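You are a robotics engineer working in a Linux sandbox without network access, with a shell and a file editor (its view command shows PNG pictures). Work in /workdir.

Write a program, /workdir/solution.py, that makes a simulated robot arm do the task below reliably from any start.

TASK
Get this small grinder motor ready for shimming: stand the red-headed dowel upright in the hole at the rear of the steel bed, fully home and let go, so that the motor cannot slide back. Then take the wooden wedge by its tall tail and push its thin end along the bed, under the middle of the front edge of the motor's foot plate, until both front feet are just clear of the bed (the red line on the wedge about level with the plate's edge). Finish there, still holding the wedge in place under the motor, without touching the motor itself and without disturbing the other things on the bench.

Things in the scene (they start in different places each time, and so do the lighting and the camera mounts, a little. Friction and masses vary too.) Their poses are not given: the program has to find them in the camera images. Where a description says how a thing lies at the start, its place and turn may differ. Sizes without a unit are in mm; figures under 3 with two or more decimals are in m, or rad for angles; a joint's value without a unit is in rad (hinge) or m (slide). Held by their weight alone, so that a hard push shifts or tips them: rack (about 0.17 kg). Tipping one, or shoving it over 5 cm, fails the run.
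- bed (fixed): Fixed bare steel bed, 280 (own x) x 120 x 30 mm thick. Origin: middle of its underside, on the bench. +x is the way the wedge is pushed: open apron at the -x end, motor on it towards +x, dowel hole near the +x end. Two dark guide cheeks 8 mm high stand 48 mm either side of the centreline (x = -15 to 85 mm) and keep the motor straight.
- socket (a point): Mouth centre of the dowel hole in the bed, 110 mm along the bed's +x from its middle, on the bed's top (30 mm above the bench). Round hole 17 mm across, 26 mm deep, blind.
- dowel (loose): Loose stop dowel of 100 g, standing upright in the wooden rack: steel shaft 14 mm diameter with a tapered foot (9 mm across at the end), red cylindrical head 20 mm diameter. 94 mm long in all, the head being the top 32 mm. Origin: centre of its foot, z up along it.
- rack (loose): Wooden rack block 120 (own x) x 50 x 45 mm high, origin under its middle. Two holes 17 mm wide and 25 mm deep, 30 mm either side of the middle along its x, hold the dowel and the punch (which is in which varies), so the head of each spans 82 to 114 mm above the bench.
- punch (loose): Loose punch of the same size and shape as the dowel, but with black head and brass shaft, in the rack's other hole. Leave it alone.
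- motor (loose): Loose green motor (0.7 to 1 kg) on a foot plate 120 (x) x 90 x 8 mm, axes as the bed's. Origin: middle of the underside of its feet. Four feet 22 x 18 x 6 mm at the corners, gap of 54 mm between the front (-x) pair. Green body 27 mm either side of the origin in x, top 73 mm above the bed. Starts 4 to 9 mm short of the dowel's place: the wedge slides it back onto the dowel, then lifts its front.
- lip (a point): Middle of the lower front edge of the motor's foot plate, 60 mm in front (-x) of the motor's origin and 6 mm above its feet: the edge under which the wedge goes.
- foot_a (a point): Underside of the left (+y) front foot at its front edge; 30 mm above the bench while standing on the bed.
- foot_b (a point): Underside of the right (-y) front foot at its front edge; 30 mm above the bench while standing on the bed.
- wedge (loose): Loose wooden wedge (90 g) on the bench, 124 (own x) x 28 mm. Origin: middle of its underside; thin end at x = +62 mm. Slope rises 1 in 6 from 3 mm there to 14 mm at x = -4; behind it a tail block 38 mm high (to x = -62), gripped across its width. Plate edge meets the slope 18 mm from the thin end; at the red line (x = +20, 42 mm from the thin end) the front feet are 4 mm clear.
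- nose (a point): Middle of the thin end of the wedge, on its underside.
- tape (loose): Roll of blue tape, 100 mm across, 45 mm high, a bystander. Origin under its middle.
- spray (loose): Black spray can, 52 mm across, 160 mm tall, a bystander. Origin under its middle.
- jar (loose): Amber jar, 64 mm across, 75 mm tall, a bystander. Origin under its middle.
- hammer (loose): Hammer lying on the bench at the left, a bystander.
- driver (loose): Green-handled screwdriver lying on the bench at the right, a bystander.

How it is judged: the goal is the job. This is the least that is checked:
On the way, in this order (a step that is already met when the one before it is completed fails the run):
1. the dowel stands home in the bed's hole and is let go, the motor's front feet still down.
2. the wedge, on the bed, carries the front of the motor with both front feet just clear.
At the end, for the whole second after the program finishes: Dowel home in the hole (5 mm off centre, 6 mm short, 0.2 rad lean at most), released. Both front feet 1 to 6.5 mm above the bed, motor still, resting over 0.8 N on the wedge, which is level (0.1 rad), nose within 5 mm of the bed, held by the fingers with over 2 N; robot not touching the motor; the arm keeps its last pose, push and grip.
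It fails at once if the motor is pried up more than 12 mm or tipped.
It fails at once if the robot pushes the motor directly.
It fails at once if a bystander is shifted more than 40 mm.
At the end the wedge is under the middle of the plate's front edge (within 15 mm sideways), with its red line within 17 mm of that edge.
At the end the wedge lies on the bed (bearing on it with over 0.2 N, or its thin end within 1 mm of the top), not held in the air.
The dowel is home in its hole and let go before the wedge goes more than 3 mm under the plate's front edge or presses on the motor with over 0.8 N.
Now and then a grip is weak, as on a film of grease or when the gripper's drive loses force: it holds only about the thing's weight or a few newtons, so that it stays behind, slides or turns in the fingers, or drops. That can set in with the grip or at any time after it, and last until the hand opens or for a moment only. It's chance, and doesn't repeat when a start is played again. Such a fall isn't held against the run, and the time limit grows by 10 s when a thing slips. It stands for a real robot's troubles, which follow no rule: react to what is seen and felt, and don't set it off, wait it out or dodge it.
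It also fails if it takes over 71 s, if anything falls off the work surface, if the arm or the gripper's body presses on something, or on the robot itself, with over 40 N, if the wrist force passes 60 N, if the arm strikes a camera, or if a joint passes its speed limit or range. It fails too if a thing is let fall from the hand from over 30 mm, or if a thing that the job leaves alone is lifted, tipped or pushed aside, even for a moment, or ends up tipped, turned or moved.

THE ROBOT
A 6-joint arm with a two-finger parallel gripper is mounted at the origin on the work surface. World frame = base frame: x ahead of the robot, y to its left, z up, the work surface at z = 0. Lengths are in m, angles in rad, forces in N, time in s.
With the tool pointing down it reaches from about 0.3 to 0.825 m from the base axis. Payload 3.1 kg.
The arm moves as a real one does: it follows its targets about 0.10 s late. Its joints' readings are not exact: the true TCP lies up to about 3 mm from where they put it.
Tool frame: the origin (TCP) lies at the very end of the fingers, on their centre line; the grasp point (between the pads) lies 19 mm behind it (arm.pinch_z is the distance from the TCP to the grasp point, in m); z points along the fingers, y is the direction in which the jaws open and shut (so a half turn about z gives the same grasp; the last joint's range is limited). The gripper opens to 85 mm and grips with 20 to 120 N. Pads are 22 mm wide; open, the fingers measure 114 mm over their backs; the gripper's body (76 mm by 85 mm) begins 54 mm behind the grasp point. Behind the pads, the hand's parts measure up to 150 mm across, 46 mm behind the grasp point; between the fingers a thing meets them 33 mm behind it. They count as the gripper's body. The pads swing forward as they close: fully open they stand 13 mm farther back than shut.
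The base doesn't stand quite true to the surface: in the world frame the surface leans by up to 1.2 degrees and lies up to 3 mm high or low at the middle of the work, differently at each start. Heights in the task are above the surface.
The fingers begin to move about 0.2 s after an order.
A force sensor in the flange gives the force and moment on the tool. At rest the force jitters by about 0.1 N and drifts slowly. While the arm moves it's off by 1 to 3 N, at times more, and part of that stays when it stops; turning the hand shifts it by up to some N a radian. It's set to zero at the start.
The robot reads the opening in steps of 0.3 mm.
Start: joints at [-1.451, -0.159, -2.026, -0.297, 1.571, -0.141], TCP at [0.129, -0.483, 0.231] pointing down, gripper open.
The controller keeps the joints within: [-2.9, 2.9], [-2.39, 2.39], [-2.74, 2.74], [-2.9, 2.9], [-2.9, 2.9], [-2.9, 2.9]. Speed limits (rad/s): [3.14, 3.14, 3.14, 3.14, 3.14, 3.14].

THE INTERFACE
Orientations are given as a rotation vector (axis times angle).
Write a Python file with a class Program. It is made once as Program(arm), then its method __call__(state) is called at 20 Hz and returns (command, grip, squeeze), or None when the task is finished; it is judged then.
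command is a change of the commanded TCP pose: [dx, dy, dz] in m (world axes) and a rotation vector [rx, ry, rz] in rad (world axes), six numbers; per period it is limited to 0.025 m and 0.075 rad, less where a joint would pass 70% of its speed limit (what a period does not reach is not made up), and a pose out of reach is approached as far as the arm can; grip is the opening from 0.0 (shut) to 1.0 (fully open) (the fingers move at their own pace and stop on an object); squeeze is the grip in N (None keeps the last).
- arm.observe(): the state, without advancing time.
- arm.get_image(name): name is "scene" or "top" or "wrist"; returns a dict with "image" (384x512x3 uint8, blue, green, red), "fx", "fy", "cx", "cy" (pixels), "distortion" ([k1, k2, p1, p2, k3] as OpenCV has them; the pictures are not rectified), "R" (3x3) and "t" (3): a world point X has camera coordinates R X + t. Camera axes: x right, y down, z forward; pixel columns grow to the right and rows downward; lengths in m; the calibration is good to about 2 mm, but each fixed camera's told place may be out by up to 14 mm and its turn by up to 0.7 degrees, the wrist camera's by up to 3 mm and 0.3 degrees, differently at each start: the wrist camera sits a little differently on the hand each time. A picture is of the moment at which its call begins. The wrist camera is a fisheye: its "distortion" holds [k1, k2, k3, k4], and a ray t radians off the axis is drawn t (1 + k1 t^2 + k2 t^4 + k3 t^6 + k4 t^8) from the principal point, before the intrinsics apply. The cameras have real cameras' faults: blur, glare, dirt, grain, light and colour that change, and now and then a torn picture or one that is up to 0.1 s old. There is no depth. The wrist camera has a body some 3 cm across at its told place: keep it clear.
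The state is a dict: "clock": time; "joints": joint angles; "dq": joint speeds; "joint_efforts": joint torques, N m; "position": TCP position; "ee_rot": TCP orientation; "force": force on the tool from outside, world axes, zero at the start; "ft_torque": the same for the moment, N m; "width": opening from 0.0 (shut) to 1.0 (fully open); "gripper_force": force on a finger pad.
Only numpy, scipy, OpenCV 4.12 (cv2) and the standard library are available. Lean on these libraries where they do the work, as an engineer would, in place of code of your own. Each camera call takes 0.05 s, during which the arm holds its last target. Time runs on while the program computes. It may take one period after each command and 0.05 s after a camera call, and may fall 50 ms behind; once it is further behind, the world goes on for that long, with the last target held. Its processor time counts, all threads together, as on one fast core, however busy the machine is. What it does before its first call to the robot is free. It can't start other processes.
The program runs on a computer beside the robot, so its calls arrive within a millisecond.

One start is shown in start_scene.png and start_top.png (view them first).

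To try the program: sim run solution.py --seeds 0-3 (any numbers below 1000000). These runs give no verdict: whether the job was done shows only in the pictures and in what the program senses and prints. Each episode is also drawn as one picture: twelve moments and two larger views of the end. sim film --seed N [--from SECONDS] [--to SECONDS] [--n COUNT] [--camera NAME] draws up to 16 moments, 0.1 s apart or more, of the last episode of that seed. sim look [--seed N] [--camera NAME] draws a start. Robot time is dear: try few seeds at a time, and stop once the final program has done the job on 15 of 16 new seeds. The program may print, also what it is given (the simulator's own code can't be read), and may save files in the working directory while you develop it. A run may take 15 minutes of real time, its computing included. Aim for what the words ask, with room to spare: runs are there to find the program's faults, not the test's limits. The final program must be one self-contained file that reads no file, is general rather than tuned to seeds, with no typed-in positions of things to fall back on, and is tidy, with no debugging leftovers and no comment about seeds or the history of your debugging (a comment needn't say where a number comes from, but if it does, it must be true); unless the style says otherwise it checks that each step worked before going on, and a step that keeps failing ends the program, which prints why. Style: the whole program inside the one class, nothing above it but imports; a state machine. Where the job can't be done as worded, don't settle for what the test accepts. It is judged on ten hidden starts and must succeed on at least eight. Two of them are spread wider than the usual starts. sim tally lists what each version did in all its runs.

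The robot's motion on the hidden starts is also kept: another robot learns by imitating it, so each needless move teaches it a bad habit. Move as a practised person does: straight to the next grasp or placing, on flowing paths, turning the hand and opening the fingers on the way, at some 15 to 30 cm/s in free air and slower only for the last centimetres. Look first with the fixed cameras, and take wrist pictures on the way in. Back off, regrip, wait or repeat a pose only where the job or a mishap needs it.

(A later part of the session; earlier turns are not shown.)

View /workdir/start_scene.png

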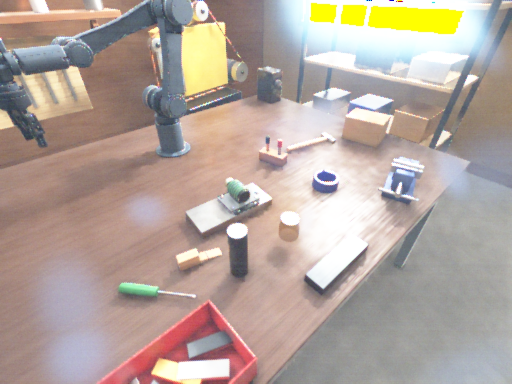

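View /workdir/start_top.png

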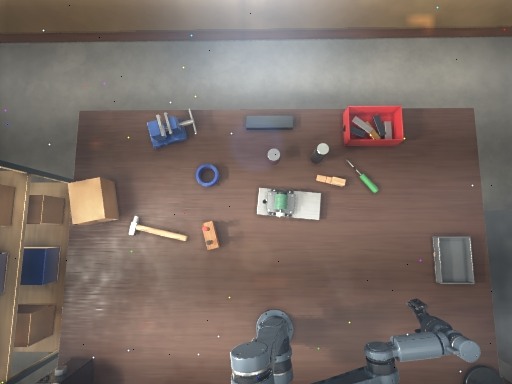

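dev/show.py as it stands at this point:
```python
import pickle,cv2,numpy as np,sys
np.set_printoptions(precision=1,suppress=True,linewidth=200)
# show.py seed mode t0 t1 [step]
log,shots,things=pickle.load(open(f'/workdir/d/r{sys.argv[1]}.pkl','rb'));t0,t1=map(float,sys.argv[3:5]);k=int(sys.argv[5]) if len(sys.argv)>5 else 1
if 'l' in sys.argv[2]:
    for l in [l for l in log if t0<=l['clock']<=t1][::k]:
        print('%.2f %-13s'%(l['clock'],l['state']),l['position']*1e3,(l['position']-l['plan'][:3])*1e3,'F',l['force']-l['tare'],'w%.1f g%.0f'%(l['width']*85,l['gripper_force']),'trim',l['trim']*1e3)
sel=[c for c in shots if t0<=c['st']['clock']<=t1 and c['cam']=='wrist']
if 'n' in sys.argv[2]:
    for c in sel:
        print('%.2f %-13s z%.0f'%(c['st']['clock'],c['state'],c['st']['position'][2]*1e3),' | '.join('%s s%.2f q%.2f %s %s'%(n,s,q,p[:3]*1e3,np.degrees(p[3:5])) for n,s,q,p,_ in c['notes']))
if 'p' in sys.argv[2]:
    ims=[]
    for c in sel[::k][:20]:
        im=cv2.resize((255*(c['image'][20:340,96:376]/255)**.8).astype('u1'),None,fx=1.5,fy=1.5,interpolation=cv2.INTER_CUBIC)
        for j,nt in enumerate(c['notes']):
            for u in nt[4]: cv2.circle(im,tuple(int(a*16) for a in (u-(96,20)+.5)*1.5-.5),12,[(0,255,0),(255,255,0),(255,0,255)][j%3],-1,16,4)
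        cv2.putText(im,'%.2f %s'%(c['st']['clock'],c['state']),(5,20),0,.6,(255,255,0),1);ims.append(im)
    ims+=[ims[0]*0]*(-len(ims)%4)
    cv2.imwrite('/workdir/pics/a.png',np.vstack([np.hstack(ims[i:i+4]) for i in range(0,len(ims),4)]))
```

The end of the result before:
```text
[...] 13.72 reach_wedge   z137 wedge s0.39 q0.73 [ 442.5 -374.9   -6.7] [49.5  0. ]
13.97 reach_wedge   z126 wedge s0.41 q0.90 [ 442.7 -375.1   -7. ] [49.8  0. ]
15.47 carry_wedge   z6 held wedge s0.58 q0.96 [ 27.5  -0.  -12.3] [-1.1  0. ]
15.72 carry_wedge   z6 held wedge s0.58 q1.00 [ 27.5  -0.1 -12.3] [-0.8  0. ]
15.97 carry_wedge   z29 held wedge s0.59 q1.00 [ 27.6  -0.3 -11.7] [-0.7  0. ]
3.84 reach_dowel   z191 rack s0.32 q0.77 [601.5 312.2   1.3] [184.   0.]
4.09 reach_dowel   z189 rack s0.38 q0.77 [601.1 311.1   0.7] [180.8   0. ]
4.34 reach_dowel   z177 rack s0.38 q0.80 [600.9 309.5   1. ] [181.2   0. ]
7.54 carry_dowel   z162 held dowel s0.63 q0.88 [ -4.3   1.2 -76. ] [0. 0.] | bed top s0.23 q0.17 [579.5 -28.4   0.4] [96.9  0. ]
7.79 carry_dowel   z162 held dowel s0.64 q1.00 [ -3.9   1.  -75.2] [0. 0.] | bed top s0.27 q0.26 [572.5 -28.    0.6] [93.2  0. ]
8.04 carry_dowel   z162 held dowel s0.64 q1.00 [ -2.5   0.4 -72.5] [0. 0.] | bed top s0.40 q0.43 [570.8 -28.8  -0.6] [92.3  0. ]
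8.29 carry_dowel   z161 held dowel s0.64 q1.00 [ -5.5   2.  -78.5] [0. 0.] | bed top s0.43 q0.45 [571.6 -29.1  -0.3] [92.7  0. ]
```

```bash
cd /workdir; python3 - <<'E'
import pickle,cv2,numpy as np
ims=[]
for s,ts in [(0,(4.22,4.67,6.07,10.87)),(1,(7.67,8.43,11.12,15.88)),(2,(4.42,7.62,8.37,13.47)),(3,(4.34,7.79,8.04,8.29))]:
    log,shots,_=pickle.load(open(f'd/r{s}.pkl','rb'));row=[]
    for t in ts:
        c=min(shots,key=lambda c:abs(c['st']['clock']-t))
        im=cv2.resize((255*(c['image'][130:340,130:340]/255)**.8).astype('u1'),None,fx=2,fy=2,interpolation=cv2.INTER_CUBIC)
        for j,nt in enumerate(c['notes']):
            for u in nt[4]: cv2.circle(im,tuple(int(a*16) for a in (u-130+.5)*2-.5),14,[(0,255,0),(255,255,0)][j],-1,16,4)
        row.append(im)
    ims.append(np.hstack(row))
cv2.imwrite('pics/a.png',np.vstack(ims))
E
python3 dev/show.py 3 l 7.8 10; python3 dev/show.py 1 l 8.2 10.6 2;python3 dev/show.py 1 l 18.2 22 3
```

View /workdir/pics/a.png

```text
7.89 carry_dowel   [562.8 116.4 162.3] [ 1.1 17.1  0.9] F [-2.3 -2.3 -0.6] w18.7 g32 trim [ 0.  0. -0.  0.  0.  0.]
7.94 carry_dowel   [562.5 110.4 162.1] [ 0.9 16.6  0.7] F [-2.8 -1.1 -0.9] w18.7 g32 trim [-0.  0. -0.  0.  0.  0.]
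7.99 carry_dowel   [561.9 106.1 161.8] [ 0.3 16.3  0.5] F [-3.1 -1.1 -1.2] w18.7 g32 trim [-0.  0. -0.  0.  0.  0.]
8.04 carry_dowel   [561.5 100.9 161.5] [-0.2 14.1  0.9] F [-2.5 -1.3 -1.3] w18.7 g32 trim [ 0.   0.  -0.1  0.   0.   0. ]
8.14 carry_dowel   [561.9  90.6 161.5] [-0.2  5.6  2.6] F [-2.  -2.4 -1.2] w18.7 g32 trim [-0.   0.  -0.1  0.   0.   0. ]
8.19 carry_dowel   [561.9  88.5 161.3] [-1.1  4.4  5.5] F [-2.4 -2.2 -1.3] w18.7 g32 trim [-0.1  0.  -0.1  0.   0.   0. ]
8.24 carry_dowel   [562.1  87.7 160.8] [-2.2  3.8  9.1] F [-2.6 -1.4 -1.9] w18.7 g32 trim [-0.2  0.  -0.   0.   0.   0. ]
8.29 carry_dowel   [563.1  86.3 160.8] [-2.5  2.  13.4] F [-2.9 -1.7 -0.4] w18.7 g32 trim [-0.3 -0.3 -0.   0.   0.   0. ]
8.39 insert_dowel  [564.3  84.8 155.9] [-2.3 -0.  12.6] F [-3.1 -2.8 -1.5] w18.7 g32 trim [-0.5 -0.3 -0.   0.   0.   0. ]
8.44 insert_dowel  [565.3  84.7 153.3] [-1.7 -0.6 14.2] F [-2.  -1.6 -0.1] w18.7 g32 trim [-0.6 -0.4 -0.   0.   0.   0. ]
8.49 insert_dowel  [566.2  84.7 149.3] [-1.1 -0.8 14.6] F [-2.  -2.1 -0.9] w18.7 g32 trim [-0.6 -0.4 -0.   0.   0.   0. ]
8.54 insert_dowel  [566.4  84.7 144.3] [-1.  -0.9 14.2] F [-2.  -2.2 -1.1] w18.7 g32 trim [-0.5 -0.3 -0.   0.   0.   0. ]
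8.59 insert_dowel  [566.6  84.7 139.4] [-0.9 -1.1 13.9] F [-1.9 -1.9 -1.1] w18.7 g32 trim [-0.3 -0.1 -0.   0.   0.   0. ]
8.64 insert_dowel  [566.9  84.7 134.6] [-0.7 -1.1 14.6] F [-0.5  0.4  0.1] w18.7 g32 trim [-0.1  0.1 -0.   0.   0.   0. ]
8.69 insert_dowel  [567.2  84.7 129.8] [-0.4 -1.1 14.3] F [-0.2  0.3  0.3] w18.7 g32 trim [-0.1  0.2 -0.   0.   0.   0. ]
8.74 insert_dowel  [567.5  84.7 124.7] [-0.1 -1.1 12.6] F [-0.1  0.7 -0. ] w18.7 g32 trim [-0.1  0.4 -0.   0.   0.   0. ]
8.79 insert_dowel  [567.4  84.8 119.4] [-0.2 -1.   9.6] F [-0.   0.4 -0.2] w18.7 g32 trim [-0.   0.5 -0.   0.   0.   0. ]
8.84 insert_dowel  [567.2  84.9 114.8] [-0.4 -0.9  6.5] F [-0.6  0.4 -0.8] w18.7 g32 trim [ 0.1  0.6 -0.   0.   0.   0. ]
8.89 insert_dowel  [567.2  84.9 111.6] [-0.3 -0.9  4.6] F [ 0.1  0.1 -0.8] w18.7 g32 trim [ 0.1  0.7 -0.   0.   0.   0. ]
8.94 insert_dowel  [567.5  85.  109.6] [-0.1 -0.8  3.9] F [ 0.1  0.2 -0.3] w18.7 g32 trim [ 0.1  0.7 -0.   0.   0.   0. ]
8.99 insert_dowel  [567.7  85.  108.3] [ 0.2 -0.8  3.8] F [ 0.3  0.2 -0.1] w18.7 g32 trim [ 0.1  0.7 -0.   0.   0.   0. ]
9.04 insert_dowel  [567.9  85.  107.1] [ 0.3 -0.8  3.9] F [-0.1  0.4  0. ] w18.7 g32 trim [-0.   0.7 -0.   0.   0.   0. ]
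9.09 insert_dowel  [567.9  85.1 105.9] [ 0.4 -0.8  3.9] F [-0.3  0.2 -0. ] w18.7 g32 trim [-0.1  0.7 -0.1  0.   0.   0. ]
9.14 insert_dowel  [567.9  85.  104.6] [ 0.3 -0.8  3.9] F [-0.2 -0.3 -0.1] w18.7 g32 trim [-0.1  0.8 -0.1  0.   0.   0. ]
9.19 insert_dowel  [567.8  85.2 103.4] [ 0.2 -0.6  3.9] F [-0.2 -0.3  0.1] w18.7 g32 trim [-0.2  0.7 -0.1  0.   0.   0. ]
9.24 insert_dowel  [567.7  85.5 102.1] [ 0.1 -0.3  4.8] F [-0.5  0.   0. ] w18.7 g32 trim [-0.1  0.6 -0.1  0.   0.   0. ]
9.29 insert_dowel  [567.6  85.7 100.8] [ 0.  -0.1  5.8] F [-0.6 -0.1  0.2] w18.7 g32 trim [-0.1  0.5 -0.1  0.   0.   0. ]
9.34 insert_dowel  [567.7  85.9  99.2] [0.1 0.1 6.5] F [-0.6 -0.   0.1] w18.7 g32 trim [-0.1  0.4 -0.1  0.   0.   0. ]
9.39 insert_dowel  [567.6  86.   97. ] [0.  0.1 6.5] F [-0.4 -0.2 -0.3] w18.7 g32 trim [-0.1  0.3 -0.   0.   0.   0. ]
9.44 insert_dowel  [568.6  85.9  96.4] [1.1 0.1 0.4] F [-2.2 -0.2  8.5] w18.7 g33 trim [-0.3  0.2 -0.   0.   0.   0. ]
9.49 insert_dowel  [569.8  85.9  96.3] [ 2.2  0.1 -0.6] F [-3.  -0.3 15.5] w18.7 g34 trim [-0.7  0.2 -0.   0.   0.   0. ]
9.54 insert_dowel  [569.7  86.   96.3] [ 2.2  0.1 -2.5] F [-2.  0. 12.] w18.7 g34 trim [-1.   0.1 -0.   0.   0.   0. ]
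9.59 insert_dowel  [569.2  85.9  96.4] [ 1.6  0.1 -5.6] F [ 1.1 -0.1  6.6] w18.7 g33 trim [-1.1  0.1 -0.   0.   0.   0. ]
9.64 insert_dowel  [568.   85.9  96.5] [ 0.4  0.1 -9.4] F [0.5 0.5 3.2] w18.7 g33 trim [-1.  0. -0.  0.  0.  0.]
9.69 insert_dowel  [566.   85.8  96.6] [ -1.5   0.  -13.3] F [-0.  -0.1 -0.4] w18.7 g32 trim [-0.5  0.  -0.   0.   0.   0. ]
9.74 insert_dowel  [564.1  85.8  97.7] [ -3.4  -0.  -16.2] F [ 0.2 -0.3 -1. ] w18.7 g32 trim [ 0.3  0.  -0.   0.   0.   0. ]
9.79 insert_dowel  [563.2  85.9 100.4] [ -4.4   0.1 -17.4] F [-0.8  0.4 -1.5] w18.7 g32 trim [ 1.1  0.  -0.   0.   0.   0. ]
9.84 insert_dowel  [563.9  86.  105. ] [ -3.6   0.2 -16.6] F [-0.5 -0.1 -1.2] w18.7 g32 trim [ 1.6 -0.  -0.   0.   0.   0. ]
9.89 insert_dowel  [565.6  86.  110.6] [ -2.    0.2 -13.7] F [ 0.1 -0.3 -0.3] w18.7 g32 trim [ 1.6 -0.1 -0.   0.   0.   0. ]
9.94 insert_dowel  [567.1  86.1 115.9] [ -0.5   0.2 -10. ] F [ 0.1 -0.1  0.4] w18.7 g32 trim [ 1.4 -0.1 -0.   0.   0.   0. ]
9.99 insert_dowel  [568.   86.1 120.3] [ 0.4  0.3 -6.1] F [-0.  -0.  -0.9] w18.7 g32 trim [ 1.1 -0.1 -0.   0.   0.   0. ]
8.28 carry_dowel   [587.8 120.6 159.3] [-6.5  7.1  3.4] F [-6.3  7.6 -0.9] w19.0 g33 trim [ 0.  -0.   0.6  0.   0.   0. ]
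8.38 carry_dowel   [590.1 115.1 156.3] [-6.2  4.6  7.1] F [-5.9  7.8  0.2] w19.0 g33 trim [ 0.  -0.   0.4  0.   0.   0. ]
8.53 carry_dowel   [594.  110.4 149.5] [-3.5  1.4  8. ] F [-6.5  7.6 -1.6] w19.0 g33 trim [0.7 0.3 0.2 0.  0.  0. ]
8.62 insert_dowel  [597.3 109.4 145.4] [-0.8 -0.1 10.9] F [-5.5  7.6 -0.6] w19.0 g33 trim [0.5 0.3 0.1 0.  0.  0. ]
8.72 insert_dowel  [600.4 109.2 140.5] [ 1.9 -1.  14.3] F [-5.3  7.7 -0.2] w19.0 g33 trim [-0.4  0.1  0.1  0.   0.   0. ]
8.82 insert_dowel  [600.2 109.  131.9] [ 1.6 -1.4 15.1] F [-0.2 -0.6 -0.1] w19.0 g33 trim [-1.1  0.3  0.1  0.   0.   0. ]
8.93 insert_dowel  [598.9 108.8 121.6] [ 0.3 -1.6 12.8] F [-0.8  0.1 -0.6] w19.0 g33 trim [-0.9  0.8  0.   0.   0.   0. ]
9.03 insert_dowel  [598.2 109.3 112.2] [-0.4 -1.1  7.1] F [-0.1 -0.6 -1.1] w19.0 g33 trim [-0.5  1.   0.   0.   0.   0. ]
9.12 insert_dowel  [598.2 110.1 106.6] [-0.5 -0.3  4.1] F [-0.7 -0.  -0.3] w19.0 g33 trim [-0.1  0.8  0.   0.   0.   0. ]
9.22 insert_dowel  [598.7 110.6 104.1] [0.1 0.2 4. ] F [0.3 0.1 0. ] w19.0 g33 trim [-0.1  0.5 -0.   0.   0.   0. ]
9.32 insert_dowel  [598.8 110.7 101.5] [0.2 0.2 4. ] F [-0.5  0.2  0.1] w19.0 g33 trim [-0.1  0.2 -0.1  0.   0.   0. ]
9.43 insert_dowel  [598.6 110.6  98.8] [0.  0.2 3.8] F [-0.4  0.1 -0.5] w19.0 g33 trim [-0.1  0.  -0.1  0.   0.   0. ]
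9.53 insert_dowel  [598.6 110.6  96.2] [-0.   0.2  5.7] F [-0.5 -0.2 -0.2] w19.0 g33 trim [-0.  -0.  -0.1  0.   0.   0. ]
9.62 insert_dowel  [598.7 110.5  92.6] [0.1 0.1 6.6] F [-0.3 -0.2  0.9] w19.0 g33 trim [-0.1 -0.1 -0.1  0.   0.   0. ]
9.72 insert_dowel  [598.6 109.   87.9] [-0.  -1.4  6.4] F [ 0.2 -0.4 -0.3] w19.0 g33 trim [-0.   0.4 -0.   0.   0.   0. ]
9.82 insert_dowel  [598.5 109.2  83.4] [-0.1 -1.2  4.3] F [-0.1 -0.1 -0.1] w19.0 g33 trim [ 0.   0.7 -0.   0.   0.   0. ]
9.93 insert_dowel  [598.5 109.4  80. ] [-0.1 -1.   3.5] F [-0.8 -0.9 -0.1] w19.0 g32 trim [0.  0.8 0.  0.  0.  0. ]
10.03 insert_dowel  [598.7 109.6  77.7] [ 0.1 -0.9  3.7] F [-0.9 -1.8  0.1] w19.0 g32 trim [-0.   0.9  0.1  0.   0.   0. ]
10.12 insert_dowel  [598.7 109.7  75.3] [ 0.1 -0.7  3.7] F [-0.9 -2.2  0.9] w19.0 g32 trim [-0.   0.7  0.1  0.   0.   0. ]
10.22 insert_dowel  [598.7 109.7  72.8] [ 0.1 -0.5  3.8] F [-0.8 -3.1  0.4] w19.0 g32 trim [-0.   0.4  0.   0.   0.   0. ]
10.32 insert_dowel  [598.7 109.7  70.3] [ 0.1 -0.1  3.8] F [-0.8 -3.7  1. ] w19.0 g32 trim [-0.   0.3  0.   0.   0.   0. ]
10.43 release_dowel [599.4 109.8  69.1] [ 0.8 -0.1  2.5] F [-3.9 -4.3  8.3] w19.0 g32 trim [-0.   0.2  0.   0.   0.   0. ]
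10.53 release_dowel [599.8 109.8  68.9] [ 1.2 -0.1  2.4] F [-5.2 -4.3  9.5] w19.0 g31 trim [-0.   0.1  0.   0.   0.   0. ]
18.23 carry_wedge   [ 663.1 -122.5   64.6] [-0.6  1.1  7.7] F [-0.3 -0.1  0. ] w27.9 g65 trim [ 0.3 -0.6 -0.4  0.   0.   0. ]
18.38 carry_wedge   [ 665.3 -123.4   57.4] [ 2.   0.4 10.6] F [-0.1 -0.  -0.2] w27.9 g65 trim [-0.3 -0.5 -0.2  0.   0.   0. ]
18.52 carry_wedge   [ 664.8 -123.4   48.5] [1.5 0.4 5.7] F [-0.2  0.3 -0.3] w27.9 g65 trim [-1.2 -0.3 -0.1  0.   0.   0. ]
18.68 carry_wedge   [ 663.4 -123.1   43.7] [0.1 0.8 3.9] F [ 0.3 -0.3 -0.5] w27.9 g65 trim [-0.7 -0.5 -0.4  0.   0.   0. ]
18.82 carry_wedge   [ 663.3 -123.7   40.1] [-0.   0.1  3.2] F [-0.2  0.2  2. ] w27.9 g65 trim [-0.4 -0.5 -0.4  0.   0.   0. ]
19.02 push_wedge    [ 664.6 -124.2   40. ] [ 1.5 -1.1 -0. ] F [-1.5  0.5 10. ] w27.9 g66 trim [-0.2 -0.2 -0.2  0.   0.   0. ]
19.23 push_wedge    [ 664.6 -124.2   40. ] [ 2.6 -4.9 -0.5] F [-1.5  0.4  9.6] w27.9 g66 trim [-0.1 -0.1 -0.1  0.   0.   0. ]
19.38 push_wedge    [ 663.  -124.2   40. ] [  2.8 -11.2  -0.5] F [ 2.3 -0.8  8.5] w27.9 g65 trim [-0.1 -0.1 -0.1  0.   0.   0. ]
19.57 push_wedge    [ 659.8 -123.8   40. ] [  1.4 -17.3  -0.5] F [ 2.5 -1.8  9.4] w27.9 g65 trim [-0. -0. -0.  0.  0.  0.]
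19.77 push_wedge    [ 657.6 -118.    40. ] [  1.  -18.   -0.5] F [ 1.4 -3.2  9.4] w27.9 g66 trim [-0. -0. -0.  0.  0.  0.]
19.98 push_wedge    [ 655.8 -110.4   40. ] [  1.  -16.9  -0.5] F [ 0.9 -2.2  9.8] w27.9 g66 trim [-0. -0. -0.  0.  0.  0.]
20.12 push_wedge    [ 654.3 -105.3   40. ] [  1.3 -18.3  -0.5] F [ 0.6 -1.9 10.1] w27.9 g66 trim [-0. -0. -0.  0.  0.  0.]
20.32 push_wedge    [652.6 -98.7  40.1] [  1.4 -18.2  -0.5] F [ 1.  -2.3  9.7] w27.9 g66 trim [-0. -0. -0.  0.  0.  0.]
20.52 push_wedge    [650.8 -92.5  40.1] [  1.4 -18.5  -0.5] F [ 2.5 -4.5  9. ] w27.9 g65 trim [-0. -0. -0.  0.  0.  0.]
20.73 push_wedge    [648.9 -85.   40.1] [  1.3 -17.4  -0.5] F [ 1.1 -3.5  9.7] w27.9 g66 trim [-0. -0. -0.  0.  0.  0.]
20.88 push_wedge    [647.5 -80.5  40.1] [  1.1 -17.3  -0.5] F [ 1.2 -4.9  8.5] w27.9 g66 trim [-0. -0. -0.  0.  0.  0.]
21.07 push_wedge    [646.4 -76.4  40.1] [  0.3 -14.2  -0.5] F [ 1.3 -4.7  9.3] w27.9 g66 trim [-0. -0. -0.  0.  0.  0.]
21.27 push_wedge    [646.2 -75.5  40.1] [  0.1 -13.3  -0.5] F [ 2.2 -4.6  9. ] w27.9 g66 trim [-0. -0. -0.  0.  0.  0.]
21.43 push_wedge    [646.2 -75.5  40.1] [  0.1 -13.3  -0.5] F [ 2.3 -4.7  8.9] w27.9 g66 trim [-0. -0. -0.  0.  0.  0.]
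21.57 push_wedge    [646.2 -75.5  40.1] [  0.1 -13.3  -0.5] F [ 1.8 -4.7  8.7] w27.9 g66 trim [-0. -0. -0.  0.  0.  0.]
21.73 push_wedge    [646.2 -75.5  40.1] [  0.1 -13.3  -0.5] F [ 1.8 -5.1  8.8] w27.9 g66 trim [-0. -0. -0.  0.  0.  0.]
```

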